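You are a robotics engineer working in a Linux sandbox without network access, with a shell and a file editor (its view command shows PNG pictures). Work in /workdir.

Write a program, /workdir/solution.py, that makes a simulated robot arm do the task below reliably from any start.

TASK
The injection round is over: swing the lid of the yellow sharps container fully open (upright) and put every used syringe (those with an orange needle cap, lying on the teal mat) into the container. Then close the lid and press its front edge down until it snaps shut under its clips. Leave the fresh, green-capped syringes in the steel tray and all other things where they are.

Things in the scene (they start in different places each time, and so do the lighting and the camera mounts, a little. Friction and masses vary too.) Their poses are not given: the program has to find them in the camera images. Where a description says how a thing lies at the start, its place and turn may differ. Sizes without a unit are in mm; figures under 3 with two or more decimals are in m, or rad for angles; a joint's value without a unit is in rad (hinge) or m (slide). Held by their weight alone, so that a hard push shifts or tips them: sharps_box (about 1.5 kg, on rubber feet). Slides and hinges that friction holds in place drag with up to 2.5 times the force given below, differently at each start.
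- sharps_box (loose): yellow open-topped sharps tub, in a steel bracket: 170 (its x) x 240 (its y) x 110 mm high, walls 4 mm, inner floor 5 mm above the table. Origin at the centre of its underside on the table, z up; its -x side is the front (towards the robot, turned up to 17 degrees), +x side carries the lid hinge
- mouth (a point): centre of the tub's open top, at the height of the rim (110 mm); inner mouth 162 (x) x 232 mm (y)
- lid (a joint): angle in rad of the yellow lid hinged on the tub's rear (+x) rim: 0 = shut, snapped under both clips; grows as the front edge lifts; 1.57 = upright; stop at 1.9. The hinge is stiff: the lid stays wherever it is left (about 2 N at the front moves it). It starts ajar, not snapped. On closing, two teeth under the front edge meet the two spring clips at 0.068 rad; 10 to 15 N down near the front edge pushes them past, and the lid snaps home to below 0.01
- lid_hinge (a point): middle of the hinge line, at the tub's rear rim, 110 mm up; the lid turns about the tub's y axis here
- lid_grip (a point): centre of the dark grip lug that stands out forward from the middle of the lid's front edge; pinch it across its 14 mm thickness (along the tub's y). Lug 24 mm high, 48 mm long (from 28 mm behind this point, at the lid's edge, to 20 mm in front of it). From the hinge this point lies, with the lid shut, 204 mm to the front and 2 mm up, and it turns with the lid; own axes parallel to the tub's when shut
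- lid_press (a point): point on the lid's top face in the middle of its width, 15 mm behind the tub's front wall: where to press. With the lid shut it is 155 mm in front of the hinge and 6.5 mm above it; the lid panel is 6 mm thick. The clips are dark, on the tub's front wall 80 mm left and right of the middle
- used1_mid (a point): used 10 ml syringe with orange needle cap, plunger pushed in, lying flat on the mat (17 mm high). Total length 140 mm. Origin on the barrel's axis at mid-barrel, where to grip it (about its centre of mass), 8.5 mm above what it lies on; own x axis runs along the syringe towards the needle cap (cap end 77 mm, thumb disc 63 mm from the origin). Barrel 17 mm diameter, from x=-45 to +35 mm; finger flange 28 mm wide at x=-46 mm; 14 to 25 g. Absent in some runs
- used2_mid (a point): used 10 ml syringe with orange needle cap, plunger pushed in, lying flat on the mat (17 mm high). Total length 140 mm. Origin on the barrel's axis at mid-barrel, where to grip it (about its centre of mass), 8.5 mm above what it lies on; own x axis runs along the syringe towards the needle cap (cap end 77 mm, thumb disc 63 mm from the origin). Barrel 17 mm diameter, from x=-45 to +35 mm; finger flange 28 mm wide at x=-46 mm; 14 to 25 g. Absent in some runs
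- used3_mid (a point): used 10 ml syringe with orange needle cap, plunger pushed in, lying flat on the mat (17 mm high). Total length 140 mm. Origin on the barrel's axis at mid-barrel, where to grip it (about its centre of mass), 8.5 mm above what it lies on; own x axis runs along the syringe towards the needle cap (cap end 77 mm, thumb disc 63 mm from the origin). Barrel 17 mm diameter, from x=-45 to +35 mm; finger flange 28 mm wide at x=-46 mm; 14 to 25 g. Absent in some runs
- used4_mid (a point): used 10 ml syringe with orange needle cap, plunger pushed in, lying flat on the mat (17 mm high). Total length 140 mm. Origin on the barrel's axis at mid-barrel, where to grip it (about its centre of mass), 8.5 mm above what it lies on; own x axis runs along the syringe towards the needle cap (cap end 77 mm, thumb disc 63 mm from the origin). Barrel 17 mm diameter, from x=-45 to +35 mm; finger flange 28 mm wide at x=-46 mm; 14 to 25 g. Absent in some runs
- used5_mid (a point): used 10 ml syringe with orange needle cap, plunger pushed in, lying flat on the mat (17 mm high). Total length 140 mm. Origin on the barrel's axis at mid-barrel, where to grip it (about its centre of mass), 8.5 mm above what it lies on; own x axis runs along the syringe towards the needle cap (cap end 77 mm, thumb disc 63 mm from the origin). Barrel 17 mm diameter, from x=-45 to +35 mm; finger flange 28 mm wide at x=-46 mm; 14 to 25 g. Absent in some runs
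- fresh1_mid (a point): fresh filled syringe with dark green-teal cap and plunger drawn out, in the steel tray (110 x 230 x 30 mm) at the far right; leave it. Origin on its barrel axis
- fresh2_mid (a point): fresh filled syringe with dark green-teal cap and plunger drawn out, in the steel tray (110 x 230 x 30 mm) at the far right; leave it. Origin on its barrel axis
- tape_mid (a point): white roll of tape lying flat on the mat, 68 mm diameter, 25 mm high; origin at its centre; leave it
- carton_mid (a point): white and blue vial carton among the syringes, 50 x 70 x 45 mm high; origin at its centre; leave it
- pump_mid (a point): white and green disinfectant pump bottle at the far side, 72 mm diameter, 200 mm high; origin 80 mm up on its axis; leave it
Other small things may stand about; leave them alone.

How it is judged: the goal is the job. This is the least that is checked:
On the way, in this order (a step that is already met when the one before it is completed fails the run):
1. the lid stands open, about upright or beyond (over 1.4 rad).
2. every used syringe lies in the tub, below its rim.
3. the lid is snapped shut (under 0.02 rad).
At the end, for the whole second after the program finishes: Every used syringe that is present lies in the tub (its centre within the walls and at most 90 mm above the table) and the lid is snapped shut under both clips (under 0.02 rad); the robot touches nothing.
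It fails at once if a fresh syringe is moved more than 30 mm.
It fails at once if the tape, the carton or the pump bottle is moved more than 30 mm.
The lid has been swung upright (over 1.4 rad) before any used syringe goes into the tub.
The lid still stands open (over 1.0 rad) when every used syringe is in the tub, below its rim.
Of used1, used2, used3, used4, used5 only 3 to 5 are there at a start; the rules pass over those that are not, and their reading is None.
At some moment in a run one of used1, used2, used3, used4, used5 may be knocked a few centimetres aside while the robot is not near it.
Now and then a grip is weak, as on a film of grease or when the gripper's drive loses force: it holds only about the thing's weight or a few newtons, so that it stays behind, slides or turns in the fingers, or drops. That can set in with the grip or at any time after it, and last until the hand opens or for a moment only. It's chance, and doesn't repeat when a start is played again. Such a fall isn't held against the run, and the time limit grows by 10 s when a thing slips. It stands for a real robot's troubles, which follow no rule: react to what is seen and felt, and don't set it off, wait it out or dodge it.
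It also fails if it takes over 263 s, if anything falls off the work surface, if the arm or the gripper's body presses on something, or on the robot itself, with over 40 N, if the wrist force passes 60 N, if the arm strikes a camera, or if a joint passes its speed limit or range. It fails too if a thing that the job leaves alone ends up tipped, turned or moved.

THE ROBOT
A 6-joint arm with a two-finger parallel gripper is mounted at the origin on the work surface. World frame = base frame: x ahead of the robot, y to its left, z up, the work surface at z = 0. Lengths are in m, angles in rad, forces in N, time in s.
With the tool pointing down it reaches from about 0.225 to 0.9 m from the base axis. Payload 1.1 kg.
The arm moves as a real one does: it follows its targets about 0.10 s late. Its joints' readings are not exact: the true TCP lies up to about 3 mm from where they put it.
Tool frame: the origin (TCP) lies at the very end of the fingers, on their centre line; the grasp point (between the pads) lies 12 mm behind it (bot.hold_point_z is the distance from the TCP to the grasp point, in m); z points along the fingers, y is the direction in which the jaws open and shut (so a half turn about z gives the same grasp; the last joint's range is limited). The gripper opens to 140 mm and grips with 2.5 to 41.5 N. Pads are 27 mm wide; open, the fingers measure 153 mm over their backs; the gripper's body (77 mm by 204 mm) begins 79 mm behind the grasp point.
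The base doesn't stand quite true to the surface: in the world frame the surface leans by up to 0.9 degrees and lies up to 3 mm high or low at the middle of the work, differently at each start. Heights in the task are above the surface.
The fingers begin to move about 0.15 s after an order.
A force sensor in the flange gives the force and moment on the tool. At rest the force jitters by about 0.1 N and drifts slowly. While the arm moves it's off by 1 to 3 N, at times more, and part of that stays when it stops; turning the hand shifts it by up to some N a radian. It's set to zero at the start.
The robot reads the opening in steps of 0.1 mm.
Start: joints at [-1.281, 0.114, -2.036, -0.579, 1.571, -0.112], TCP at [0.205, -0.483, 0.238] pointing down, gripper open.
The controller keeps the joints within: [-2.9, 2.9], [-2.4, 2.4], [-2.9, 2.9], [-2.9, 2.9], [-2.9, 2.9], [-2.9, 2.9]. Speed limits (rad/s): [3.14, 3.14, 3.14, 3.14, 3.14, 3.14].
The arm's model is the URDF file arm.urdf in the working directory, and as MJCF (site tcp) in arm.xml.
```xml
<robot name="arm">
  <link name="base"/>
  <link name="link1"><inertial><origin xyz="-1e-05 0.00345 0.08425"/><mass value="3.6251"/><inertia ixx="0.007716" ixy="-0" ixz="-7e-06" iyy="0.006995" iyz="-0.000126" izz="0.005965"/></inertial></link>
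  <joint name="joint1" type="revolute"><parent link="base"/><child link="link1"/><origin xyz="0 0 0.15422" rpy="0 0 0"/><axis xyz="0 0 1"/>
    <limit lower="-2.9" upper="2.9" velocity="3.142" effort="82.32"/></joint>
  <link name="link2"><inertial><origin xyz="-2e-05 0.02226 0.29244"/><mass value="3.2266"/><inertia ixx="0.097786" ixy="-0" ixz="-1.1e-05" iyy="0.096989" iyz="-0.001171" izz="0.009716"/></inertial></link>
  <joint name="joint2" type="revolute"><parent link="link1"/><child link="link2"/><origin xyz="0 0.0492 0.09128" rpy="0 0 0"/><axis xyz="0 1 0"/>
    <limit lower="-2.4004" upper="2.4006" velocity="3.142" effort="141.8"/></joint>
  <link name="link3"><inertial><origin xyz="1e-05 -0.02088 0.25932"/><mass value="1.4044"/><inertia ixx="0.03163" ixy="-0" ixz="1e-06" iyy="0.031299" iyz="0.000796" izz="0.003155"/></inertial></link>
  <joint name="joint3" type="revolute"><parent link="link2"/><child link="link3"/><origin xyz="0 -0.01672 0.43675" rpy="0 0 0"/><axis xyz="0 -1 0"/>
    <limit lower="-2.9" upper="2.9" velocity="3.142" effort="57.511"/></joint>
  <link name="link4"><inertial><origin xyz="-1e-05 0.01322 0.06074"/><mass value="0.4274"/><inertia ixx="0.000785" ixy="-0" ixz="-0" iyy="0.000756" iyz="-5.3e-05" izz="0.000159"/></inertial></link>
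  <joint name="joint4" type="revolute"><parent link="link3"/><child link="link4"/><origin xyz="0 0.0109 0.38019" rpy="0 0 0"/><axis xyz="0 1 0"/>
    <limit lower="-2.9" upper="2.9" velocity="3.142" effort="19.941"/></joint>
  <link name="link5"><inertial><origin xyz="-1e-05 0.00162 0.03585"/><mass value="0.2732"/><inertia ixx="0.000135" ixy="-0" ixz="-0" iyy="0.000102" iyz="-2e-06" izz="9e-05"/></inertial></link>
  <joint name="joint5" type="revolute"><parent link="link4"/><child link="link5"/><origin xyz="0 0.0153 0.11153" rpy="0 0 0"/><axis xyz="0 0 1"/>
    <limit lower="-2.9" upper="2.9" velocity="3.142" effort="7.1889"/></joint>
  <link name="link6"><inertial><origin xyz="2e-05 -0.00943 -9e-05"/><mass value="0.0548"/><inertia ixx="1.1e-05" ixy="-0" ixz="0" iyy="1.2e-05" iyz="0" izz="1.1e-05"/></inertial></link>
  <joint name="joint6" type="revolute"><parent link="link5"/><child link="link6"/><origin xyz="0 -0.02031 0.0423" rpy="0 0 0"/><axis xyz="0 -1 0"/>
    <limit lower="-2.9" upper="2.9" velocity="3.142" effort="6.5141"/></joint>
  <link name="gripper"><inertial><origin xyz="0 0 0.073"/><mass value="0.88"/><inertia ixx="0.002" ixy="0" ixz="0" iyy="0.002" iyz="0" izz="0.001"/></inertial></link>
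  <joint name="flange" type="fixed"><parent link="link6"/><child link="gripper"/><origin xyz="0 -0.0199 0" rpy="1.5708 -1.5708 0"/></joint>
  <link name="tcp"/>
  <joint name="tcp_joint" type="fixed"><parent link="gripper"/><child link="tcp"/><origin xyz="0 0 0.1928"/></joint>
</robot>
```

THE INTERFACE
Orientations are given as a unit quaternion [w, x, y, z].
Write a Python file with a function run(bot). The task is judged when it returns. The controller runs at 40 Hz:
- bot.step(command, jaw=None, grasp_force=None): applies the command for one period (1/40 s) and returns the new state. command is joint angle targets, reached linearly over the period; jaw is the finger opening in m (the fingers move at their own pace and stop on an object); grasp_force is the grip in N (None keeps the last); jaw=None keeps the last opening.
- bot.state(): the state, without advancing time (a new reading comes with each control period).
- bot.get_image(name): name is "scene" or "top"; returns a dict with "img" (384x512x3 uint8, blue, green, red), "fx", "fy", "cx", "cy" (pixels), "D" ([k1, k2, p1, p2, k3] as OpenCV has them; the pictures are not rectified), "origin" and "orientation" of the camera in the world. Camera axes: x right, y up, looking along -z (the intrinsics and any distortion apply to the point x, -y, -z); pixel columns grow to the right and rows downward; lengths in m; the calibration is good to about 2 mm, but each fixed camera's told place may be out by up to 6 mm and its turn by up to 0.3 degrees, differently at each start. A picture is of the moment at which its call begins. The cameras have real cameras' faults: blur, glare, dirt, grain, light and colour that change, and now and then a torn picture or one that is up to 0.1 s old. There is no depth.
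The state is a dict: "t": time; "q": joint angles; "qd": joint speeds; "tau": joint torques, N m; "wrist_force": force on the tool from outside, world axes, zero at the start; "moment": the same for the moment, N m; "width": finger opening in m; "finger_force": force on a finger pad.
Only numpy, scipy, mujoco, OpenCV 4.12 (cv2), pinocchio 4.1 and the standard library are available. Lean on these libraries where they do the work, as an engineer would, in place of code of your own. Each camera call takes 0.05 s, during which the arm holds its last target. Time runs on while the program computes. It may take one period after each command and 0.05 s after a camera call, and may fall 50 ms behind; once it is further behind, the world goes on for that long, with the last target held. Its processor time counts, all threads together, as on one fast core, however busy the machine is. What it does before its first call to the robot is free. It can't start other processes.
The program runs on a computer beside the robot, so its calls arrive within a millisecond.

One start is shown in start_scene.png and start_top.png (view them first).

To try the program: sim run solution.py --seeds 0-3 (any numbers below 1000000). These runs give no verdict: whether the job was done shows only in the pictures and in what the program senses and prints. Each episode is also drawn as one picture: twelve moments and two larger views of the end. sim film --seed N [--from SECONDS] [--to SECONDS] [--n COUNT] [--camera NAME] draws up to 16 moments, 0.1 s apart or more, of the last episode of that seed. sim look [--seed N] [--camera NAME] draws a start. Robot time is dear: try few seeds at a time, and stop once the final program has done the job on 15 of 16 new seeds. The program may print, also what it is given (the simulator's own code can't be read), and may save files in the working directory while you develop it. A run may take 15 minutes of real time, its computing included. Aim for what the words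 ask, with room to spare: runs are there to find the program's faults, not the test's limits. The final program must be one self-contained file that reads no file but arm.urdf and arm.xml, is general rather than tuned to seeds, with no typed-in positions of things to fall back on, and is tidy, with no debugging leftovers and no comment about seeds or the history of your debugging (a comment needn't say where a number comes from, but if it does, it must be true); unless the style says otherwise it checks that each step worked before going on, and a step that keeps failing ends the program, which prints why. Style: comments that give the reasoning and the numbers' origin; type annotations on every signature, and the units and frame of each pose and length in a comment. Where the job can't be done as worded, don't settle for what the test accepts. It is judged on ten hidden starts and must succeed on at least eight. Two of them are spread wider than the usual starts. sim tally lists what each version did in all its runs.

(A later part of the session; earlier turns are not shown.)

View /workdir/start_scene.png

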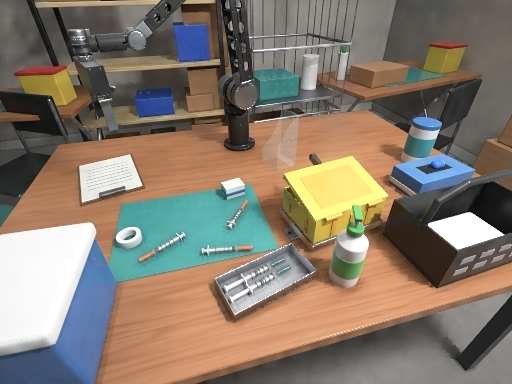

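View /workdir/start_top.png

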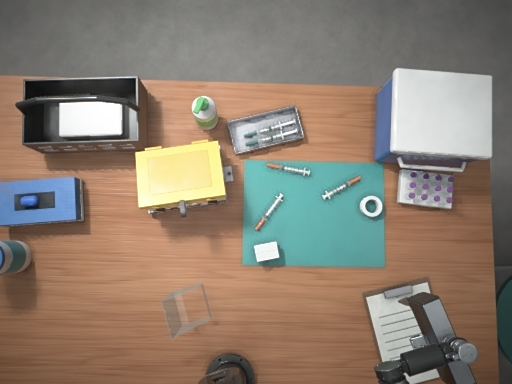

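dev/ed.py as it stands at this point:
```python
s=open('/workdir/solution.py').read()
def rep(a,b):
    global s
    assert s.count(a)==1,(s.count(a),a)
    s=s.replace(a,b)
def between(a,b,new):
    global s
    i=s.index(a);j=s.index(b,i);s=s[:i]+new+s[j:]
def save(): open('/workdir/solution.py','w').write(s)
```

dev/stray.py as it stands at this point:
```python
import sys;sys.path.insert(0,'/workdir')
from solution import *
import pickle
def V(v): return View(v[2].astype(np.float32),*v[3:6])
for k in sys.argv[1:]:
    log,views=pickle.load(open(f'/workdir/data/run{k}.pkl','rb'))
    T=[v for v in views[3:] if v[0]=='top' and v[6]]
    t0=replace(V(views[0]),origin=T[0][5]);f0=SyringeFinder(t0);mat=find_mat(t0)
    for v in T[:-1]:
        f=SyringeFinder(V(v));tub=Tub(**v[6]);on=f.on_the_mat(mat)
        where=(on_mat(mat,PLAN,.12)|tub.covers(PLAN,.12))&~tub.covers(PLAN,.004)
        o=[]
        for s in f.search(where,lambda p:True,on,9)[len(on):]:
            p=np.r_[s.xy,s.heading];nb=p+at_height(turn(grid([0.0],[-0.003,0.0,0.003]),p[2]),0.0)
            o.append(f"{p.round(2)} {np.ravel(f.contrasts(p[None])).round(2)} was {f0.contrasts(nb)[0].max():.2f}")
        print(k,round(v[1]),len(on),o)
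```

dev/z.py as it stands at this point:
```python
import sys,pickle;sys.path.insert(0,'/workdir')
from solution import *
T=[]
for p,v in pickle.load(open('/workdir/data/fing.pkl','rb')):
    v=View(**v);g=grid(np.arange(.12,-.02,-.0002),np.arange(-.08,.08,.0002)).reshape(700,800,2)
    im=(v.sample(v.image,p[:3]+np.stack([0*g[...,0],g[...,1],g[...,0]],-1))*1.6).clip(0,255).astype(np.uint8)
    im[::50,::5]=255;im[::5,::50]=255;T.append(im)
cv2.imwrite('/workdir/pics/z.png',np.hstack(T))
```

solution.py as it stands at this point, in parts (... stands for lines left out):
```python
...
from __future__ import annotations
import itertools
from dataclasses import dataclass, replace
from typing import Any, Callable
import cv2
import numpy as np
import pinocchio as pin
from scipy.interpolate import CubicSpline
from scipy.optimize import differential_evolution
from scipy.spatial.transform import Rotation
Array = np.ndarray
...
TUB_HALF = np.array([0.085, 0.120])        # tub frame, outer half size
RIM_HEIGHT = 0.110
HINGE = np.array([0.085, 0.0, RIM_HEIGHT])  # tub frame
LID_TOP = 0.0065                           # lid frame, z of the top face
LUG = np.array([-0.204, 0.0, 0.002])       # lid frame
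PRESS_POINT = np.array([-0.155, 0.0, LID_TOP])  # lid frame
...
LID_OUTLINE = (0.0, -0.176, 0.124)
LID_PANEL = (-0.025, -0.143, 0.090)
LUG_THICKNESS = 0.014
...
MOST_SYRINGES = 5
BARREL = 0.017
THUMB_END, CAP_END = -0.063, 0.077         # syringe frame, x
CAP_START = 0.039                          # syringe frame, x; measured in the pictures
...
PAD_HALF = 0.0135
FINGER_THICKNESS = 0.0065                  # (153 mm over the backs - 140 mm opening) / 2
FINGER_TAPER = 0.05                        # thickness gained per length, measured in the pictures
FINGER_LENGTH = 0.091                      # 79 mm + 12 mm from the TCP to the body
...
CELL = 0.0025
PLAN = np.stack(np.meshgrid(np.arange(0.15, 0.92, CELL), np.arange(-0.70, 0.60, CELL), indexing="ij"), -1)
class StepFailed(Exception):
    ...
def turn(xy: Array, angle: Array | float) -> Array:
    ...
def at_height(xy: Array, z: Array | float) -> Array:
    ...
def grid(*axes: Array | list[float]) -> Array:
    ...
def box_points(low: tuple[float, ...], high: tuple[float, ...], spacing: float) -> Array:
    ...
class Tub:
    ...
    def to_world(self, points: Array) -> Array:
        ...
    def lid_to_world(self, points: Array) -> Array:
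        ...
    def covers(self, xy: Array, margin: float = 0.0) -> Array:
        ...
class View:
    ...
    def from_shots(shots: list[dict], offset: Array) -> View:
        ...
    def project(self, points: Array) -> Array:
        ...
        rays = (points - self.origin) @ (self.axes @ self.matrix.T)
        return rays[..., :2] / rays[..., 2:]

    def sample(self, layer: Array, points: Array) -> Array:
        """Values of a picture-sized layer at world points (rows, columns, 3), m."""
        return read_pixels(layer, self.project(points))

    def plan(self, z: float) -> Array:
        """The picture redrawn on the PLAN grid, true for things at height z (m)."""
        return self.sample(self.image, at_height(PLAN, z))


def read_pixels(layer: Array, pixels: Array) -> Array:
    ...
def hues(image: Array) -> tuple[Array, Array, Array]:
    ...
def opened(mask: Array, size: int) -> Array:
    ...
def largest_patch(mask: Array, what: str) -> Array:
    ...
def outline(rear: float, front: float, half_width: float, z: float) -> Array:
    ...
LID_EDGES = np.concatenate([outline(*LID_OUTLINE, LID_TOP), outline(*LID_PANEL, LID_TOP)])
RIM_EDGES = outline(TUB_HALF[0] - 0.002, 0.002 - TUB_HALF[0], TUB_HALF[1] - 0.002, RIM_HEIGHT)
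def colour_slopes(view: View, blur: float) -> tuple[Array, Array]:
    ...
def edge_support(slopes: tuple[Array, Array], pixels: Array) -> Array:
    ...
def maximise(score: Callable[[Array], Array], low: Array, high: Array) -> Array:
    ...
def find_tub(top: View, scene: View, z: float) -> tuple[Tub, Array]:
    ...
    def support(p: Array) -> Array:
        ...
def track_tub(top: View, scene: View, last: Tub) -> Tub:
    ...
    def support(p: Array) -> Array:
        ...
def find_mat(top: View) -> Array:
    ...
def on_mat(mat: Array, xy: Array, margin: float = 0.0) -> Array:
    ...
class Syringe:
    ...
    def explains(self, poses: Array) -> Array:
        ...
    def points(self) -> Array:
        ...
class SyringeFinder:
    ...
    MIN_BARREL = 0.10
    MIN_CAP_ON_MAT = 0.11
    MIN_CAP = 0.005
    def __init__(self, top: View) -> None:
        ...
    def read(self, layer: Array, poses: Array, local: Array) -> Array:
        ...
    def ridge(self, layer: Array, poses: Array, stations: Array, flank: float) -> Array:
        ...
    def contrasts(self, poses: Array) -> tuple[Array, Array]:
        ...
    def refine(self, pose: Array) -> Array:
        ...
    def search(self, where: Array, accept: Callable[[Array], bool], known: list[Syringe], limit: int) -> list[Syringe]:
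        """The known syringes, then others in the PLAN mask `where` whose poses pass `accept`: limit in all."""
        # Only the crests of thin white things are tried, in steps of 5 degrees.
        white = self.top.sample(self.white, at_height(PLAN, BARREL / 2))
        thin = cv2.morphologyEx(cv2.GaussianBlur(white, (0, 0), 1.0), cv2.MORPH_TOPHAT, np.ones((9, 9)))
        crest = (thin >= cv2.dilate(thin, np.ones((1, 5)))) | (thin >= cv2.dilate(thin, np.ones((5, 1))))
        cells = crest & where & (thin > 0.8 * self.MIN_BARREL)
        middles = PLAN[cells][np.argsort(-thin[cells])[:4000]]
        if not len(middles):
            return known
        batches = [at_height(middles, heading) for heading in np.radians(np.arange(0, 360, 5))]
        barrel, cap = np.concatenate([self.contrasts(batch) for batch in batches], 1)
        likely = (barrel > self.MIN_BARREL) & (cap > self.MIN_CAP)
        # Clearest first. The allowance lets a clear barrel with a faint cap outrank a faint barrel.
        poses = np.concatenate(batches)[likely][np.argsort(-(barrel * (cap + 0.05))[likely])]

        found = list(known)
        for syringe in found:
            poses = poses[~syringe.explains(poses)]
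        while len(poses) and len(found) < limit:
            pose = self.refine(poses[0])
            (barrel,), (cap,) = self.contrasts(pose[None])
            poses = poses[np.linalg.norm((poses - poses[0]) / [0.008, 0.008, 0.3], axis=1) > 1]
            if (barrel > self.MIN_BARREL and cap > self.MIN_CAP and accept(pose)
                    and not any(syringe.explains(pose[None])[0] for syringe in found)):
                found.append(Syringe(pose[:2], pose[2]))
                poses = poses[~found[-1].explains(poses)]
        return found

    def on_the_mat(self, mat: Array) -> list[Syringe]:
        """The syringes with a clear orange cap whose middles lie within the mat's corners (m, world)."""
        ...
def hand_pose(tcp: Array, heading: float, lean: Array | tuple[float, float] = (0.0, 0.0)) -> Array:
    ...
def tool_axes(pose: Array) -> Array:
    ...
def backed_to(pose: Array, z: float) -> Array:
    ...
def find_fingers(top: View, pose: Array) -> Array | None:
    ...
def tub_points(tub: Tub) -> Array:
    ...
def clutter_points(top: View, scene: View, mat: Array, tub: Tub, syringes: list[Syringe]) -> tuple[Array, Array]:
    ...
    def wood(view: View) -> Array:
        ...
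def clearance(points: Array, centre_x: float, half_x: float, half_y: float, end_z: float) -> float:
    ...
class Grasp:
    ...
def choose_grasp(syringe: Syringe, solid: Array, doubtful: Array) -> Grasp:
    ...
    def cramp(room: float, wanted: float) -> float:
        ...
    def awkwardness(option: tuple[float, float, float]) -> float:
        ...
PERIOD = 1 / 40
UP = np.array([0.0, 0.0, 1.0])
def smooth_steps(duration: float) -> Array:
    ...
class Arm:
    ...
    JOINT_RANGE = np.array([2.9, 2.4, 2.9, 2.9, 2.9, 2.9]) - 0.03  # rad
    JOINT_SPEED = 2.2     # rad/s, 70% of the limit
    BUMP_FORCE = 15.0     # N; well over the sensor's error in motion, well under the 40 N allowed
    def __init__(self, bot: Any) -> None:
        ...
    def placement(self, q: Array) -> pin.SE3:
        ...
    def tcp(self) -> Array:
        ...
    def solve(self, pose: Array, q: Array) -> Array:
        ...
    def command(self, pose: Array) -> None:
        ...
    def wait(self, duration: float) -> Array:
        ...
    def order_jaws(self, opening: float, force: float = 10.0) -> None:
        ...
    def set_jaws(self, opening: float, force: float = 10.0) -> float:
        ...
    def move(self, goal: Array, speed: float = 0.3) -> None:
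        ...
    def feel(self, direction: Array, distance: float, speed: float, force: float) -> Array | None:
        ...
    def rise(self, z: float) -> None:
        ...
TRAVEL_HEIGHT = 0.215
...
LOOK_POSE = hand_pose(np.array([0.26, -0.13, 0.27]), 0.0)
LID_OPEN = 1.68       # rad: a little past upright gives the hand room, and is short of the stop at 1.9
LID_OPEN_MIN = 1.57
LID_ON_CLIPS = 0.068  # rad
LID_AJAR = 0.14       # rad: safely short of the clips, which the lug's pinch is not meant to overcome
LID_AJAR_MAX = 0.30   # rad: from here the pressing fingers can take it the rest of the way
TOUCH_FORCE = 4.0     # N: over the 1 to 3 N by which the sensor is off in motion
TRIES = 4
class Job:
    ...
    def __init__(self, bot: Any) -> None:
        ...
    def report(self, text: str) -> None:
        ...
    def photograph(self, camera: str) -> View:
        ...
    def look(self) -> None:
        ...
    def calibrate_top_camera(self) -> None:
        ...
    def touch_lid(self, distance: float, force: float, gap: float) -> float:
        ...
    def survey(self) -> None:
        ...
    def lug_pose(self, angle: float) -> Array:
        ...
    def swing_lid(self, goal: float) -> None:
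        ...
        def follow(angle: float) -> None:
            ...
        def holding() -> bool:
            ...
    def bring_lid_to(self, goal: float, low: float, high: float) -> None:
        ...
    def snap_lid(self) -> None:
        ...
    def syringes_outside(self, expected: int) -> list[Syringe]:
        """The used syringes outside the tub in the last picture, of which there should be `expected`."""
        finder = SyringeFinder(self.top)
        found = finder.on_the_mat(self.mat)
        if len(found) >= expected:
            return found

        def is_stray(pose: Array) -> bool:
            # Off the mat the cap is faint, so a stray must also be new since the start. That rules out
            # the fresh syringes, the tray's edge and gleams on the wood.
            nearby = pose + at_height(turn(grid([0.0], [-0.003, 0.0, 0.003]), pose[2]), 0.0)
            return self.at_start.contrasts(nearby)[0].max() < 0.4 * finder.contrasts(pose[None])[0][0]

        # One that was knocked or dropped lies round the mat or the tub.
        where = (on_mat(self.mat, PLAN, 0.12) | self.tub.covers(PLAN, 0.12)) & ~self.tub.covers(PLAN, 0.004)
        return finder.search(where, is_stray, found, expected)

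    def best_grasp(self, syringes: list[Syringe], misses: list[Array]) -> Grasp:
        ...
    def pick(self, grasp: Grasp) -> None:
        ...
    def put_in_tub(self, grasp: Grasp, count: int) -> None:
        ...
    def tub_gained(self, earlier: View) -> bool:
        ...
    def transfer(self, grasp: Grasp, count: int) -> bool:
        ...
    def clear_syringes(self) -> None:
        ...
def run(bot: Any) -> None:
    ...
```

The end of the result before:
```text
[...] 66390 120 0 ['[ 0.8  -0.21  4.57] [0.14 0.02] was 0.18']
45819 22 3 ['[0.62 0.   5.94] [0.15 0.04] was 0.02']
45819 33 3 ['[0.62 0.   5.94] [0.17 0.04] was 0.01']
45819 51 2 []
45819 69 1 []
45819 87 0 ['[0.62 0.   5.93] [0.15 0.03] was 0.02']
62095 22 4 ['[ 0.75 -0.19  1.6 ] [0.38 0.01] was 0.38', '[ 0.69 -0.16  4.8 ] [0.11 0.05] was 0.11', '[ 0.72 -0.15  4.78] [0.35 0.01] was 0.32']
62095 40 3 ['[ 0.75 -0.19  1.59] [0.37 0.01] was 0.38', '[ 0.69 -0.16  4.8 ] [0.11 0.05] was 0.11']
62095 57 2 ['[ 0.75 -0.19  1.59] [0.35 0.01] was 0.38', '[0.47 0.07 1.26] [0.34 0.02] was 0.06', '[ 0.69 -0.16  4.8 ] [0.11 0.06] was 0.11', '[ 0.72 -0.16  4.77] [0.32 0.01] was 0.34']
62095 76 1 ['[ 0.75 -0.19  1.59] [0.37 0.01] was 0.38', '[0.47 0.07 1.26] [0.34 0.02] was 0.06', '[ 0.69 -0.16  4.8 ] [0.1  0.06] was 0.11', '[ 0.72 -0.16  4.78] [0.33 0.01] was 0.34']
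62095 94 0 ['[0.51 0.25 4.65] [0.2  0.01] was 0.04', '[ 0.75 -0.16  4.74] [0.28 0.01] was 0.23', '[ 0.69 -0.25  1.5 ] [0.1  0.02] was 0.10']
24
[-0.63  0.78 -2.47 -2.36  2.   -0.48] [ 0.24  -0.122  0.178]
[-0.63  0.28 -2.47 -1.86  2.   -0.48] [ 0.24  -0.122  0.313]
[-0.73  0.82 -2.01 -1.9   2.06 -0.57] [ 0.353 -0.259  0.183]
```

```bash
cd /workdir/dev; python3 - <<'E'
from ed import *
between("            # Off the mat the cap is faint","        return finder.search(where, is_stray",'''            # Off the mat the cap hardly stands out, so a stray must also have a cap that is orange in itself
            # and be new since the start. That rules out the fresh syringes, the tray's edge and gleams on the wood.
            cap = finder.read(finder.orange, pose[None], grid([0.05, 0.06, 0.07], [0.0])).mean()
            nearby = pose + at_height(turn(grid([0.0], [-0.003, 0.0, 0.003]), pose[2]), 0.0)
            new = self.at_start.contrasts(nearby)[0].max() < 0.4 * finder.contrasts(pose[None])[0][0]
            return cap > 0.12 and new and not self.tub.covers(pose, bracket)

        # One that was knocked or dropped lies round the mat or the tub.
        where = (on_mat(self.mat, PLAN, 0.12) | self.tub.covers(PLAN, 0.12)) & ~self.tub.covers(PLAN, bracket)
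''')
rep('''            return found

        def is_stray''','''            return found
        bracket = 0.011  # m; no barrel can lie nearer to the tub's wall, but the bracket's bright edge does

        def is_stray''')
save()
E
cd ..; cat > dev/stray.py <<'E'
import sys;sys.path.insert(0,'/workdir')
from solution import *
import pickle
def V(v): return View(v[2].astype(np.float32),*v[3:6])
for k in sys.argv[1:]:
    log,views=pickle.load(open(f'/workdir/data/run{k}.pkl','rb'))
    T=[v for v in views[3:] if v[0]=='top' and v[6]]
    j=Job.__new__(Job);t0=replace(V(views[0]),origin=T[0][5]);j.at_start=SyringeFinder(t0);j.mat=find_mat(t0)
    o=[]
    for v in T[:-1]:
        j.top=V(v);j.tub=Tub(**v[6]);n=len(SyringeFinder(j.top).on_the_mat(j.mat))
        o.append((n,[s.xy.round(2).tolist() for s in j.syringes_outside(9)[n:]]))
    print(k,o)
E
python3 dev/stray.py 66390 43355 41898 45819 37787 62095 0
time sim run solution.py --seeds 100-103
```

```text
66390 [(5, []), (4, [[0.4, 0.03]]), (2, [[0.33, -0.18], [0.4, 0.03]]), (1, [[0.33, -0.18], [0.4, 0.03]]), (1, [[0.4, 0.03]]), (0, [[0.4, 0.03]]), (0, []), (0, [])]
43355 [(5, []), (4, [[0.55, 0.05]]), (3, [[0.54, 0.06]]), (2, [[0.54, 0.06]]), (1, [[0.54, 0.06]]), (0, [[0.54, 0.06]]), (0, []), (0, [])]
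41898 [(4, [[0.57, 0.21]]), (3, [[0.34, 0.03], [0.57, 0.21]]), (2, [[0.34, 0.03], [0.57, 0.22]]), (2, [[0.31, 0.06], [0.57, 0.21]]), (2, [[0.57, 0.21]]), (1, [[0.57, 0.22]]), (0, [[0.57, 0.21]]), (0, [[0.57, 0.22]])]
45819 [(3, []), (3, []), (2, []), (1, []), (0, [])]
37787 [(3, []), (2, [[0.23, -0.26]]), (1, [[0.23, -0.26]]), (0, [])]
62095 [(4, []), (3, []), (2, []), (1, []), (0, [])]
0 [(5, []), (5, []), (5, []), (5, []), (4, []), (3, []), (3, []), (3, []), (3, []), (3, [])]
seed 100: ran (117.35 s, 2.5 s of it while the program computed)
  peaks (forces smoothed over 0.04 s; joint_speed as a share of its limit): {'wrist_N': 31.46, 'joint_speed': 0.63}
  printed:
       4.1 s  top camera corrected by [2. 9.] mm
       9.7 s  tub at [ 0.476  0.267 -0.003] m, turned -0.28 rad, lid at 0.46 rad
      21.5 s  lid seen at 1.65 rad
      21.6 s  4 used syringes at the start
      21.8 s  4 outside; taking the one at [ 0.494 -0.072] m, jaws 44 mm, lean [0. 0.] degrees
      38.3 s  3 outside; taking the one at [ 0.47  -0.183] m, jaws 44 mm, lean [0. 0.] degrees
      54.5 s  2 outside; taking the one at [ 0.484 -0.319] m, jaws 44 mm, lean [0. 0.] degrees
      71.6 s  1 outside; taking the one at [ 0.541 -0.234] m, jaws 44 mm, lean [0. 0.] degrees
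      89.7 s  4 syringes put in the tub, none left outside
     103.2 s  lid seen at 0.17 rad
     115.5 s  pressed with 25 N; the lid slopes by 0.008 rad
     116.0 s  done: the lid is snapped shut
seed 101: ran (142.01 s, 3.91 s of it while the program computed)
  peaks (forces smoothed over 0.04 s; joint_speed as a share of its limit): {'wrist_N': 30.9, 'joint_speed': 0.68}
  printed:
       4.0 s  top camera corrected by [ 0. -1.] mm
       9.4 s  tub at [ 0.554  0.138 -0.003] m, turned 0.05 rad, lid at 0.18 rad
      22.0 s  lid seen at 1.67 rad
      22.1 s  5 used syringes at the start
      22.3 s  5 outside; taking the one at [ 0.605 -0.242] m, jaws 44 mm, lean [0. 0.] degrees
      40.1 s  4 outside; taking the one at [ 0.52  -0.108] m, jaws 44 mm, lean [0. 0.] degrees
      58.1 s  3 outside; taking the one at [ 0.619 -0.115] m, jaws 44 mm, lean [8. 0.] degrees
      76.4 s  2 outside; taking the one at [ 0.361 -0.352] m, jaws 44 mm, lean [0. 0.] degrees
      94.2 s  1 outside; taking the one at [ 0.55  -0.391] m, jaws 44 mm, lean [ -8. -12.] degrees
     114.7 s  5 syringes put in the tub, none left outside
     127.5 s  lid seen at 0.16 rad
     140.2 s  pressed with 25 N; the lid slopes by -0.013 rad
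     140.7 s  done: the lid is snapped shut
seed 102: ran (104.96 s, 2.61 s of it while the program computed)
  peaks (forces smoothed over 0.04 s; joint_speed as a share of its limit): {'wrist_N': 30.59, 'joint_speed': 0.65}
  printed:
       4.2 s  top camera corrected by [-5. -5.] mm
       9.4 s  tub at [ 0.526  0.19  -0.   ] m, turned -0.12 rad, lid at 0.34 rad
      21.5 s  lid seen at 1.66 rad
      21.6 s  3 used syringes at the start
      21.9 s  3 outside; taking the one at [ 0.591 -0.222] m, jaws 44 mm, lean [0. 0.] degrees
      40.4 s  2 outside; taking the one at [ 0.393 -0.203] m, jaws 44 mm, lean [0. 0.] degrees
      58.1 s  1 outside; taking the one at [ 0.521 -0.125] m, jaws 44 mm, lean [0. 0.] degrees
      77.7 s  3 syringes put in the tub, none left outside
      90.7 s  lid seen at 0.17 rad
     103.1 s  pressed with 25 N; the lid slopes by 0.001 rad
     103.7 s  done: the lid is snapped shut
seed 103: ran (136.96 s, 2.93 s of it while the program computed)
  peaks (forces smoothed over 0.04 s; joint_speed as a share of its limit): {'wrist_N': 32.0, 'joint_speed': 0.68}
  printed:
       4.1 s  top camera corrected by [  0. -12.] mm
       9.3 s  tub at [ 0.529  0.124 -0.003] m, turned 0.21 rad, lid at 0.38 rad
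      21.2 s  lid seen at 1.67 rad
      21.3 s  5 used syringes at the start
      21.5 s  5 outside; taking the one at [ 0.62  -0.223] m, jaws 44 mm, lean [0. 0.] degrees
      38.9 s  4 outside; taking the one at [ 0.479 -0.305] m, jaws 44 mm, lean [0. 0.] degrees
      56.4 s  3 outside; taking the one at [ 0.54  -0.227] m, jaws 44 mm, lean [0. 0.] degrees
      73.9 s  2 outside; taking the one at [ 0.411 -0.237] m, jaws 44 mm, lean [0. 0.] degrees
      91.5 s  1 outside; taking the one at [ 0.57  -0.393] m, jaws 44 mm, lean [ 0. 12.] degrees
     110.2 s  5 syringes put in the tub, none left outside
     122.9 s  lid seen at 0.17 rad
     135.1 s  pressed with 25 N; the lid slopes by -0.006 rad
     135.7 s  done: the lid is snapped shut
seed 100 drawn, picture: /workdir/pics/film_37_100.png
seed 101 drawn, picture: /workdir/pics/film_37_101.png
seed 102 drawn, picture: /workdir/pics/film_37_102.png
seed 103 drawn, picture: /workdir/pics/film_37_103.png
4 run

real	3m8.639s
user	0m0.026s
sys	0m0.015s
```

```bash
cd /workdir/dev; python3 - <<'E'
from ed import *
rep('''    def plan(self, z''','''    def hidden_by(self, solid: Array) -> Array:
        """The PLAN cells of the surface that the convex hull of some points (m, world) hides from the camera."""
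        hull = cv2.convexHull(np.round(self.project(solid)).astype(np.int32))
        silhouette = cv2.fillConvexPoly(np.zeros(self.image.shape[:2], np.float32), hull, 1.0)
        return self.sample(silhouette, at_height(PLAN, 0.0)) > 0.5

    def plan(self, z''')
rep('''& ~self.tub.covers(PLAN, bracket)
''','''& ~self.tub.covers(PLAN, bracket)
        hand = grid([-0.06, 0.04], [-0.11, 0.11], [-0.25, 0.0]) @ tool_axes(self.arm.pose).T + self.arm.pose[:3]
        lid = self.tub.lid_to_world(grid([LUG[0] - 0.02, 0.0], [-LID_OUTLINE[2], LID_OUTLINE[2]], [-0.015, 0.015]))
        where &= ~self.top.hidden_by(hand) & ~self.top.hidden_by(lid)  # gleams on these two are new as well
''')
save()
E
cd ..; sed -i 's/j.top=V(v);/j.top=V(v);j.arm=type("A",(),{"pose":v[7]});/' dev/stray.py; python3 dev/stray.py 66390 41898 37787
cat > dev/ends.py <<'E'
import sys,glob,cv2,numpy as np
T=[]
for s in sys.argv[1:]:
    f=max(glob.glob(f'/workdir/pics/film_*_{s}.png'),key=lambda p:int(p.split('_')[1]));im=cv2.imread(f)
    a=cv2.resize(im[:225,:300],(600,450),interpolation=cv2.INTER_CUBIC)[130:400,80:560];b=im[675:1125,600:1200][130:400,80:560]
    t=np.hstack([a,b]);cv2.putText(t,s,(5,22),0,.8,(0,0,255),2);T.append(t)
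T+=[T[0]*0]*(len(T)%2)
cv2.imwrite('/workdir/pics/z.png',np.vstack([np.hstack(T[i:i+2]) for i in range(0,len(T),2)]))
E
python3 dev/ends.py 100 101 102 103; sim film --seed 101 --from 98 --to 112 --n 16
```

View /workdir/pics/z.png

```bash
cd /workdir; cat solution.py | sed -n '395,800p'; awk 'length>120{print FILENAME": "FNR}' solution.py
```

```text
66390 [(5, []), (4, [[0.4, 0.03]]), (2, [[0.33, -0.18], [0.4, 0.03]]), (1, [[0.33, -0.18], [0.4, 0.03]]), (1, [[0.4, 0.03]]), (0, [[0.4, 0.03]]), (0, []), (0, [])]
41898 [(4, [[0.57, 0.21]]), (3, [[0.34, 0.03]]), (2, [[0.34, 0.03]]), (2, [[0.31, 0.06]]), (2, []), (1, []), (0, []), (0, [])]
37787 [(3, []), (2, []), (1, []), (0, [])]
picture: /workdir/pics/part_0_101.png
```

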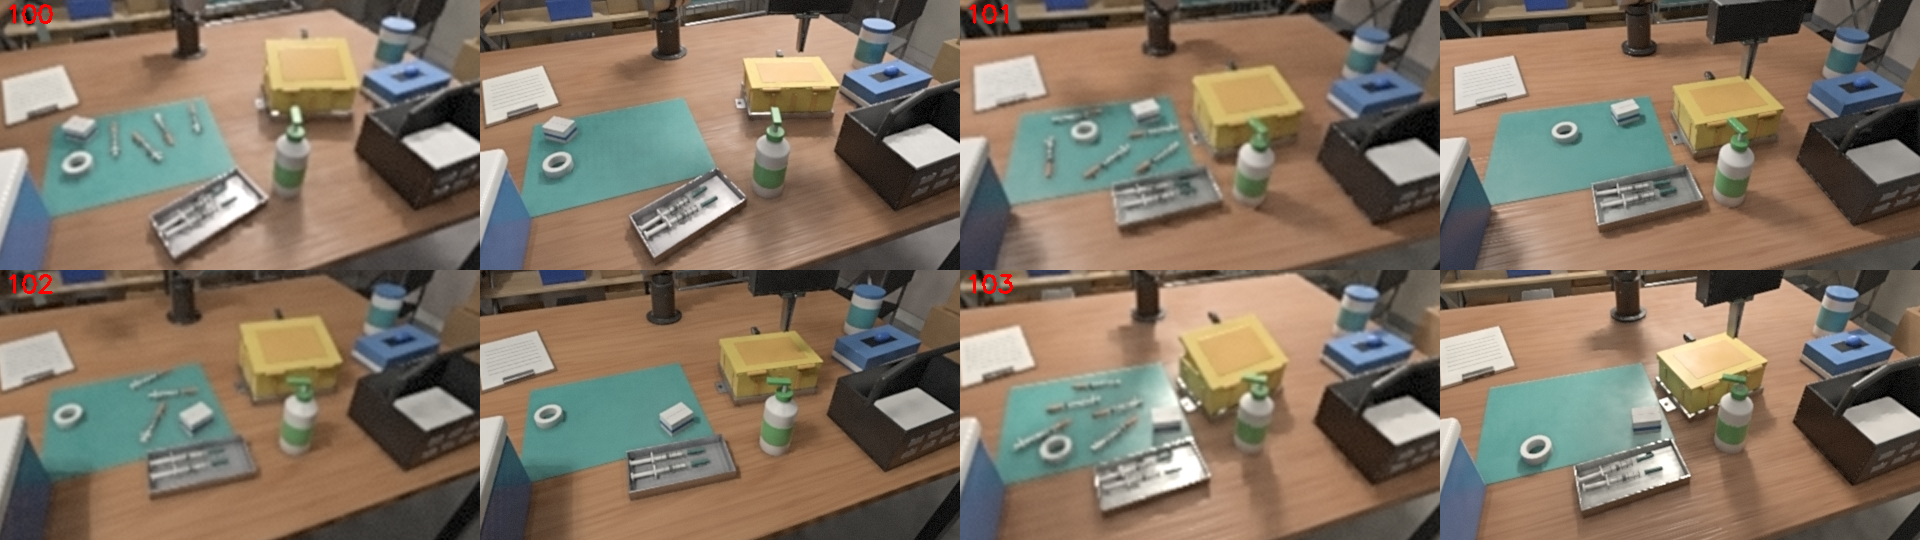

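```text

def backed_to(pose: Array, z: float) -> Array:
    """The pose slid along its fingers until the TCP is at height z (m)."""
    fingers = tool_axes(pose)[:, 2]
    return pose + np.r_[fingers * (z - pose[2]) / fingers[2], 0, 0, 0]


def find_fingers(top: View, pose: Array) -> Array | None:
    """Where the shut fingers appear against the mat, less where the arm says they are (xy, m, world).

    None if they can't be made out."""
    cell, half, reach = 0.0005, 40, 36  # m, cells, cells; reach covers 6 mm + 0.3 degrees + the arm's 3 mm
    span = np.arange(-half - reach, half + reach + 1) * cell
    patch = top.sample(top.image, at_height(grid(span, span).reshape(len(span), -1, 2) + pose[:2], pose[2]))
    # The fingers are grey, from near black to gleaming, so they are marked by their loss of teal, and a little by
    # darkness, as their sides mirror the mat. A measure linear in the colours keeps a blurred edge in its place.
    not_teal = patch[..., 2] - 1.3 * patch[..., 1]

    corners = grid([-PAD_HALF, PAD_HALF], [-1.0, 1.0], [-0.07, 0.0])  # tool frame
    corners[:, 1] *= FINGER_THICKNESS - FINGER_TAPER * corners[:, 2]
    rays = corners @ tool_axes(pose).T + pose[:3] - top.origin
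    seen = top.origin + rays * (pose[2] - top.origin[2]) / rays[:, 2:]
    drawing = np.zeros((2 * half + 1, 2 * half + 1), np.float32)
    hull = cv2.convexHull(np.round(((seen[:, :2] - pose[:2]) / cell + half)[:, ::-1]).astype(np.int32))
    drawing = cv2.GaussianBlur(cv2.fillConvexPoly(drawing, hull, 1.0), (0, 0), 4.0)
    _, match, _, (column, row) = cv2.minMaxLoc(cv2.matchTemplate(not_teal, drawing, cv2.TM_CCOEFF_NORMED))
    return (np.array([row, column]) - reach) * cell if match > 0.7 else None


# ---------------------------------------------------------------- choosing a grasp

def tub_points(tub: Tub) -> Array:
    """Points on the tub's walls, its bracket (measured in the pictures) and its lid, m, world."""
    walls = box_points((*-TUB_HALF, 0.01), (*TUB_HALF, RIM_HEIGHT), 0.012)
    walls = walls[np.any(np.abs(walls[:, :2]) > TUB_HALF - 0.001, 1)]
    bracket = walls[walls[:, 2] < 0.025] * [1.06, 1.045, 1.0]
    lid = box_points((LID_OUTLINE[1], -LID_OUTLINE[2], -0.008), (0.0, LID_OUTLINE[2], LID_TOP), 0.015)
    return np.r_[tub.to_world(np.r_[walls, bracket]), tub.lid_to_world(lid)]


def clutter_points(top: View, scene: View, mat: Array, tub: Tub, syringes: list[Syringe]) -> tuple[Array, Array]:
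    """Points (m, world) on whatever is neither bare surface, tub nor syringe: low things, and tall things."""
    def wood(view: View) -> Array:
        blue, _, red = hues(view.image)
        return (red - blue > 0.12).astype(np.float32)

    top_wood, scene_wood = wood(top), wood(scene)

    # Low things are taken to be as high as the carton. Drawn at half that height, their outline errs on the large side.
    cells = at_height(PLAN, 0.02)
    _, green, red = hues(top.image)
    teal = top.sample(green - red, cells)
    bare = (teal > 0.3 * np.median(teal[on_mat(mat, PLAN)])) & on_mat(mat, PLAN, 0.01)
    bare |= (top.sample(top_wood, cells) > 0.5) | tub.covers(PLAN, 0.012)
    for syringe in syringes:
        local = turn(PLAN - syringe.xy, -syringe.heading)
        bare |= (np.abs(local[..., 0]) < CAP_END) & (np.abs(local[..., 1]) < 0.016)
    things = PLAN[::2, ::2][opened(~bare, 4)[::2, ::2]]
    low = np.r_[at_height(things, 0.02), at_height(things, 0.045)]

    # A point in the air is free if either camera sees wood or mat behind it. What remains may be a tall thing.
    tall = []
    coarse = PLAN[::6, ::6]
    for z in np.arange(0.07, 0.23, 0.03):
        points = at_height(coarse, z)
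        free = np.zeros(coarse.shape[:2], bool)
        for view, layer in ((top, top_wood), (scene, scene_wood)):
            behind = view.origin + (points - view.origin) * view.origin[2] / (view.origin[2] - z)
            free |= (view.sample(layer, points) > 0.5) | on_mat(mat, behind[..., :2], 0.01)
        tall.append(points[opened(~free, 2)])
    return low, np.concatenate(tall)


def clearance(points: Array, centre_x: float, half_x: float, half_y: float, end_z: float) -> float:
    """Least distance (m, negative inside) from points to a part of the hand, all in the tool frame.

    The part is a box that ends at end_z and runs back without end, so it covers the way in as well."""
    if not len(points):
        return np.inf
    beyond = np.c_[np.abs(points[:, 0] - centre_x) - half_x, np.abs(points[:, 1]) - half_y, points[:, 2] - end_z]
    return float(np.min(np.linalg.norm(np.maximum(beyond, 0), axis=1) + np.minimum(beyond.max(1), 0)))


@dataclass(frozen=True)
class Grasp:
    """A way to take a syringe. The pose has the fingertips on the surface; lower cost is better."""
    syringe: Syringe
    pose: Array       # hand pose, world
    opening: float    # m
    roll: float       # lean about the syringe's axis, rad
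    pitch: float      # lean about the jaws' axis, rad
    overhang: float   # m along the tool's x, from the fingers to the middle of the syringe's length
    cost: float


def choose_grasp(syringe: Syringe, solid: Array, doubtful: Array) -> Grasp:
    """The plainest grasp that keeps the hand clear of known and of suspected obstacle points (m, world).

    Straight down at mid-barrel is best. Sliding along the barrel or narrowing the jaws avoids low neighbours;
    leaning lifts the wide body clear of the tub's wall. Lacking room, the least cramped grasp is taken."""
    def cramp(room: float, wanted: float) -> float:
        return (max(0.0, wanted - room) / 0.004) ** 2

    def awkwardness(option: tuple[float, float, float]) -> float:
        slide, roll, pitch = option
        return (slide / 0.015) ** 2 + (roll / 0.25) ** 2 + (pitch / 0.25) ** 2

    solid, doubtful = (p[np.linalg.norm(p[:, :2] - syringe.xy, axis=1) < 0.2] for p in (solid, doubtful))
    along, across = turn(np.eye(2), syringe.heading)
    options = itertools.product((0.0, -0.01, 0.01, -0.02, 0.02), np.radians([0, -8, 8, -15, 15, -21, 21, -27, 27]),
                                np.radians([0, -12, 12, -24, 24]))
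    best = None
    for slide, roll, pitch in sorted(options, key=awkwardness):
        base_cost = awkwardness((slide, roll, pitch))
        if best and base_cost >= best.cost:
            break
        for sense in (1, -1):
            # Joint 6 is the arm's bearing less the heading.
            bearing = np.arctan2(syringe.xy[1], syringe.xy[0])
            joint6 = (bearing - syringe.heading - (sense < 0) * np.pi + np.pi) % (2 * np.pi) - np.pi
            if abs(joint6) > 2.4:
                continue
            pose = hand_pose(np.r_[syringe.xy + slide * along, BARREL / 2], bearing - joint6,
                             roll * along + pitch * across)
            pose = backed_to(pose, 0.0)
            known, suspected = ((p - pose[:3]) @ tool_axes(pose) for p in (solid, doubtful))
            cost = base_cost + 0.05 * abs(joint6)
            for points, trust in ((known, 1.0), (suspected, 0.15)):
                # The body's 77 mm lie mostly on the tool's -x side, where it has a bracket (seen in the pictures).
                body = clearance(points, -0.012, 0.044, 0.102, -FINGER_LENGTH)
                wrist = clearance(points, 0.0, 0.05, 0.05, -0.19)
                cost += trust * cramp(min(body, wrist), 0.016)
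            near = known[np.abs(known[:, :2]).max(1) < 0.06]
            for opening in (0.044, 0.036, 0.029, 0.024):
                fingers = clearance(near, 0.0, PAD_HALF, opening / 2 + FINGER_THICKNESS, 0.0)
                total = cost + cramp(fingers, 0.012) + 0.7 * cramp((opening - BARREL) / 2, 0.012)
                if best is None or total < best.cost:
                    overhang = sense * ((THUMB_END + CAP_END) / 2 - slide)
                    best = Grasp(syringe, pose, opening, roll, pitch, overhang, total)
    return best


# ---------------------------------------------------------------- the arm

PERIOD = 1 / 40
UP = np.array([0.0, 0.0, 1.0])


def smooth_steps(duration: float) -> Array:
    """Share of a minimum-jerk move that is done after each control period."""
    t = np.linspace(0, 1, int(np.ceil(duration / PERIOD)) + 1)[1:]
    return t ** 3 * (10 - 15 * t + 6 * t ** 2)


class Arm:
    """Straight and guarded moves between hand poses."""

    JOINT_RANGE = np.array([2.9, 2.4, 2.9, 2.9, 2.9, 2.9]) - 0.03  # rad
    JOINT_SPEED = 2.2     # rad/s, 70% of the limit
    BUMP_FORCE = 15.0     # N; well over the sensor's error in motion, well under the 40 N allowed

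    def __init__(self, bot: Any) -> None:
        self.model = pin.buildModelFromUrdf("arm.urdf")
        self.data = self.model.createData()
        self.frame = self.model.getFrameId("tcp")
        self.bot = bot
        self.state = bot.state()
        self.q = np.array(self.state["q"])
        self.pose = hand_pose(self.tcp(), self.q[0] - self.q[5])  # last commanded; the hand starts pointing down

    def placement(self, q: Array) -> pin.SE3:
        """The tool frame in the world for joint angles q (rad)."""
        pin.framesForwardKinematics(self.model, self.data, q)
        return self.data.oMf[self.frame]

    def tcp(self) -> Array:
        """The TCP as the joints read now, m, world."""
        return self.placement(np.array(self.state["q"])).translation.copy()

    def solve(self, pose: Array, q: Array) -> Array:
        """Joint angles (rad) near q for a hand pose, by damped least squares."""
        axes = tool_axes(pose)
        for _ in range(40):
            now = self.placement(q)
            error = np.r_[pose[:3] - now.translation, pin.log3(axes @ now.rotation.T)]
            if np.linalg.norm(error) < 1e-5 and np.all(np.abs(q) < self.JOINT_RANGE):
                return q
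            jacobian = pin.computeFrameJacobian(self.model, self.data, q, self.frame, pin.LOCAL_WORLD_ALIGNED)
            q = q + jacobian.T @ np.linalg.solve(jacobian @ jacobian.T + 1e-5 * np.eye(6), error)
        raise StepFailed(f"the arm can't reach {np.round(pose, 3)}")

    def command(self, pose: Array) -> None:
        """Aim at a hand pose, close to the last one, for one period."""
        self.q, self.pose = self.solve(pose, self.q), pose
        self.state = self.bot.step(self.q)

    def wait(self, duration: float) -> Array:
        """Hold still (s); returns the mean wrist force over the last 0.1 s, N, world."""
        forces = []
        for _ in range(round(duration / PERIOD)):
            self.state = self.bot.step(self.q)
            forces.append(self.state["wrist_force"])
        return np.mean(forces[-4:], 0)

    def order_jaws(self, opening: float, force: float = 10.0) -> None:
        """Start the fingers towards an opening (m) with a grip force (N)."""
        self.state = self.bot.step(self.q, jaw=opening, grasp_force=force)

    def set_jaws(self, opening: float, force: float = 10.0) -> float:
        """Move the fingers until they stop; returns the opening reached, m."""
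        self.order_jaws(opening, force)
        self.wait(0.3)
        for _ in range(20):
            before = self.state["width"]
            self.wait(0.1)
            if abs(self.state["width"] - before) < 0.0003:
                break
        return self.state["width"]

    def move(self, goal: Array, speed: float = 0.3) -> None:
        """Go straight to a hand pose at a mean speed (m/s).

        After a bump the hand returns to where the move began, and the step fails."""
        start, knots = self.pose, np.linspace(0, 1, 21)
        joints = [self.q]
        for share in knots[1:]:
            joints.append(self.solve(start + share * (goal - start), joints[-1]))
        path = CubicSpline(knots, joints)
        # A minimum-jerk move peaks at 1.875 times its mean speed, and at 5.77 length / time^2 of acceleration.
        length = np.linalg.norm(goal[:3] - start[:3])
        duration = max(0.2, length / speed, np.sqrt(5.77 * length / 2.0),
                       1.875 * np.abs(path(knots, 1)).max() / self.JOINT_SPEED)
        rest = self.wait(PERIOD)
        for share in smooth_steps(duration):
            self.q, self.pose = path(share), start + share * (goal - start)
            self.state = self.bot.step(self.q)
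            if np.linalg.norm(self.state["wrist_force"] - rest) > self.BUMP_FORCE:
                where = self.tcp()
                for back in smooth_steps(duration):
                    self.q, self.pose = path(share * (1 - back)), start + share * (1 - back) * (goal - start)
                    self.state = self.bot.step(self.q)
                raise StepFailed(f"the hand bumped into something near {np.round(where, 3)}")

    def feel(self, direction: Array, distance: float, speed: float, force: float) -> Array | None:
        """Creep along a unit direction (world; m, m/s) until pushed back by force (N).

        Returns the TCP at contact (m, world), with the hand 1.2 mm back from it, or None if nothing was met."""
        rest, start = self.wait(0.3), self.pose
        for travelled in np.arange(speed * PERIOD, distance, speed * PERIOD):
            self.command(start + np.r_[travelled * direction, 0, 0, 0])
            if (rest - self.state["wrist_force"]) @ direction > force:
                # The target runs ahead of the lagging arm, and the contact was measured at about 25 N/mm,
                # so the target is pulled back at once.
                contact = self.tcp()
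                self.command(start + np.r_[((contact - start[:3]) @ direction - 0.0012) * direction, 0, 0, 0])
                self.wait(0.3)
                return contact
        return None

    def rise(self, z: float) -> None:
        """Back out along the fingers to height z (m), if the TCP is below it."""
        if self.pose[2] < z - 0.001:
            self.move(backed_to(self.pose, z))


# ---------------------------------------------------------------- the job

# TCP height for travel, m: the hand's body then clears the upright lid (0.286) and the fingers the pump
# bottle (0.200), and a syringe that has swivelled to hang from the fingers clears the rim.
TRAVEL_HEIGHT = 0.215
# Drawn in near the base, where the arm hides neither mat nor tub from the cameras.
LOOK_POSE = hand_pose(np.array([0.26, -0.13, 0.27]), 0.0)

LID_OPEN = 1.68       # rad: a little past upright gives the hand room, and is short of the stop at 1.9
LID_OPEN_MIN = 1.57
LID_ON_CLIPS = 0.068  # rad
LID_AJAR = 0.14       # rad: safely short of the clips, which the lug's pinch is not meant to overcome
LID_AJAR_MAX = 0.30   # rad: from here the pressing fingers can take it the rest of the way
TOUCH_FORCE = 4.0     # N: over the 1 to 3 N by which the sensor is off in motion
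TRIES = 4


class Job:
    """The task's steps, each checked by camera or by touch."""

    def __init__(self, bot: Any) -> None:
        self.bot = bot
        self.arm = Arm(bot)
        self.offsets = {"top": np.zeros(3), "scene": np.zeros(3)}  # corrections to the cameras' places, m, world
        self.top, self.scene = self.photograph("top"), self.photograph("scene")
        self.mat = find_mat(self.top)
        self.tub: Tub
        self.at_start: SyringeFinder

    def report(self, text: str) -> None:
        """Print a line of progress."""
        print(f"{self.bot.state()['t']:6.1f} s  {text}")

    def photograph(self, camera: str) -> View:
        """A merged picture from one camera, with its corrected place."""
        return View.from_shots([self.bot.get_image(camera) for _ in range(6)], self.offsets[camera])

    def look(self) -> None:
        """Move out of the way, take new pictures and bring the tub's pose up to date."""
        self.arm.rise(TRAVEL_HEIGHT)
        self.arm.move(LOOK_POSE)
        self.arm.wait(0.2)
        self.top, self.scene = self.photograph("top"), self.photograph("scene")
        self.tub = track_tub(self.top, self.scene, self.tub)

    # ---- survey

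    def calibrate_top_camera(self) -> None:
        """Show the fingers to the top camera over a bare part of the mat, and take out the camera's error."""
        height = 0.11  # m: low, so that the correction holds at the surface, yet well over the carton
        _, green, red = hues(self.top.plan(0.0))
        teal = green - red
        room = cv2.distanceTransform((teal > 0.6 * np.median(teal[on_mat(self.mat, PLAN)])).astype(np.uint8),
                                     cv2.DIST_L2, 3)
        # Just beyond the mat's middle the hand is clear of the tall things round it, and the arm isn't folded tight.
        room[np.any(np.abs(PLAN - self.mat.mean(0) - [0.06, -0.015]) > [0.06, 0.08], -1)] = -1
        self.arm.order_jaws(0.0)
        for _ in range(TRIES):
            spot = PLAN.reshape(-1, 2)[np.argmax(room)]
            tcp = np.r_[spot, 0.0] + (self.top.origin - np.r_[spot, 0.0]) * height / self.top.origin[2]
            # Leaning 45 degrees brings the fingers out from under the hand's body.
            pose = hand_pose(tcp, 0.0, (0.0, -np.pi / 4))
            self.arm.move(np.r_[pose[:2], TRAVEL_HEIGHT, pose[3:]])
            self.arm.move(pose)
            self.arm.wait(0.4)
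            error = find_fingers(self.photograph("top"), np.r_[self.arm.tcp(), pose[3:]])
            self.arm.move(np.r_[pose[:2], TRAVEL_HEIGHT + 0.03, pose[3:]])
            if error is not None:
                self.offsets["top"] = np.r_[-error, 0.0]
                self.top = replace(self.top, origin=self.top.origin + self.offsets["top"])
                self.mat = self.mat - error
                self.report(f"top camera corrected by {np.round(-1000 * error)} mm")
                return
            room[np.linalg.norm(PLAN - spot, axis=-1) < 0.04] = -1
        raise StepFailed("the top camera can't make out the fingers")

    def touch_lid(self, distance: float, force: float, gap: float) -> float:
        """Push down on the lid with shut fingers, `distance` (m) from the hinge, up to force (N).

        Starts gap (m) above the lid; returns how far (m) the fingertips ended above a shut lid's top face."""
        tub = self.tub
        # On a sloping lid the fingers' front corner lands first.
        corner = tub.lid_to_world(np.array([-distance - PAD_HALF, 0.0, LID_TOP]))
        pose = hand_pose(corner + np.r_[turn(np.array([PAD_HALF, 0.0]), tub.yaw), gap], tub.yaw)
        shut = tub.z + RIM_HEIGHT + LID_TOP
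        if np.linalg.norm(self.arm.pose[:2] - pose[:2]) > 0.02:
            self.arm.order_jaws(0.0)
            self.arm.move(backed_to(pose, max(self.arm.pose[2], pose[2] + 0.01)))
        self.arm.move(pose)
        contact = self.arm.feel(-UP, pose[2] - shut + 0.015, 0.012, force)
        if contact is None:
            raise StepFailed("the fingers did not meet the lid where it was seen")
        self.arm.move(pose)
        return contact[2] - shut

    def survey(self) -> None:
        """Calibrate the cameras against the arm and locate the tub, its height by touch."""
        self.calibrate_top_camera()
        self.at_start = SyringeFinder(self.top)
        self.tub, _ = find_tub(self.top, self.scene, 0.0)
        # So near the hinge a light touch has too little leverage to move the lid.
        distance = 0.025
        expected = self.tub.lid_to_world(np.array([-distance - PAD_HALF, 0.0, LID_TOP]))[2] - RIM_HEIGHT - LID_TOP
        z = self.touch_lid(distance, TOUCH_FORCE, 0.018) - expected
        self.tub, self.offsets["scene"] = find_tub(self.top, self.scene, z)
        self.report(f"tub at {np.round([self.tub.x, self.tub.y, z], 3)} m, turned {self.tub.yaw:.2f} rad, "
                    f"lid at {self.tub.lid:.2f} rad")

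    # ---- lid

    def lug_pose(self, angle: float) -> Array:
        """The hand pose, pointing down, that pinches the lug with the lid at an angle (rad)."""
        lug = replace(self.tub, lid=angle).lid_to_world(LUG)
        return hand_pose(lug - self.bot.hold_point_z * UP, self.tub.yaw)

    def swing_lid(self, goal: float) -> None:
        """Pinch the lug and carry it round the hinge to the goal (rad); lets go early if the lug is lost.

        The jaws' axis is parallel to the hinge, so the hand keeps pointing down while the lug pivots between
        the pads. The hand yields across the arc, so that an error in the hinge's place doesn't drag the tub."""
        arm, tub = self.arm, self.tub
        start = self.lug_pose(tub.lid)
        over = max(start[2] + 0.06, 0.25)
        arm.order_jaws(0.06)
        arm.move(backed_to(np.r_[start[:2] - turn(np.array([0.05, 0.0]), tub.yaw), start[2:]], over))
        arm.move(backed_to(start, start[2] + 0.05))
        arm.move(start, 0.08)
        rest = arm.wait(0.3)
        sideways = np.r_[turn(np.array([0.0, 1.0]), tub.yaw), 0.0]
        hinge, give = tub.to_world(HINGE), np.zeros(3)

        def follow(angle: float) -> None:
            nonlocal give
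            outward = replace(tub, lid=angle).lid_to_world(LUG) - hinge
            for axis in (sideways, outward / np.linalg.norm(outward)):
                push = (arm.state["wrist_force"] - rest) @ axis
                # 2 mm/s per N beyond the sensor's error: slow enough to be stable with the arm's 0.1 s lag.
                give = give + axis * np.clip(push - np.clip(push, -1.5, 1.5), -8, 8) * 0.002 * PERIOD
            arm.command(self.lug_pose(angle) + np.r_[give, 0, 0, 0])

        def holding() -> bool:
solution.py: 287
solution.py: 837
solution.py: 925
```

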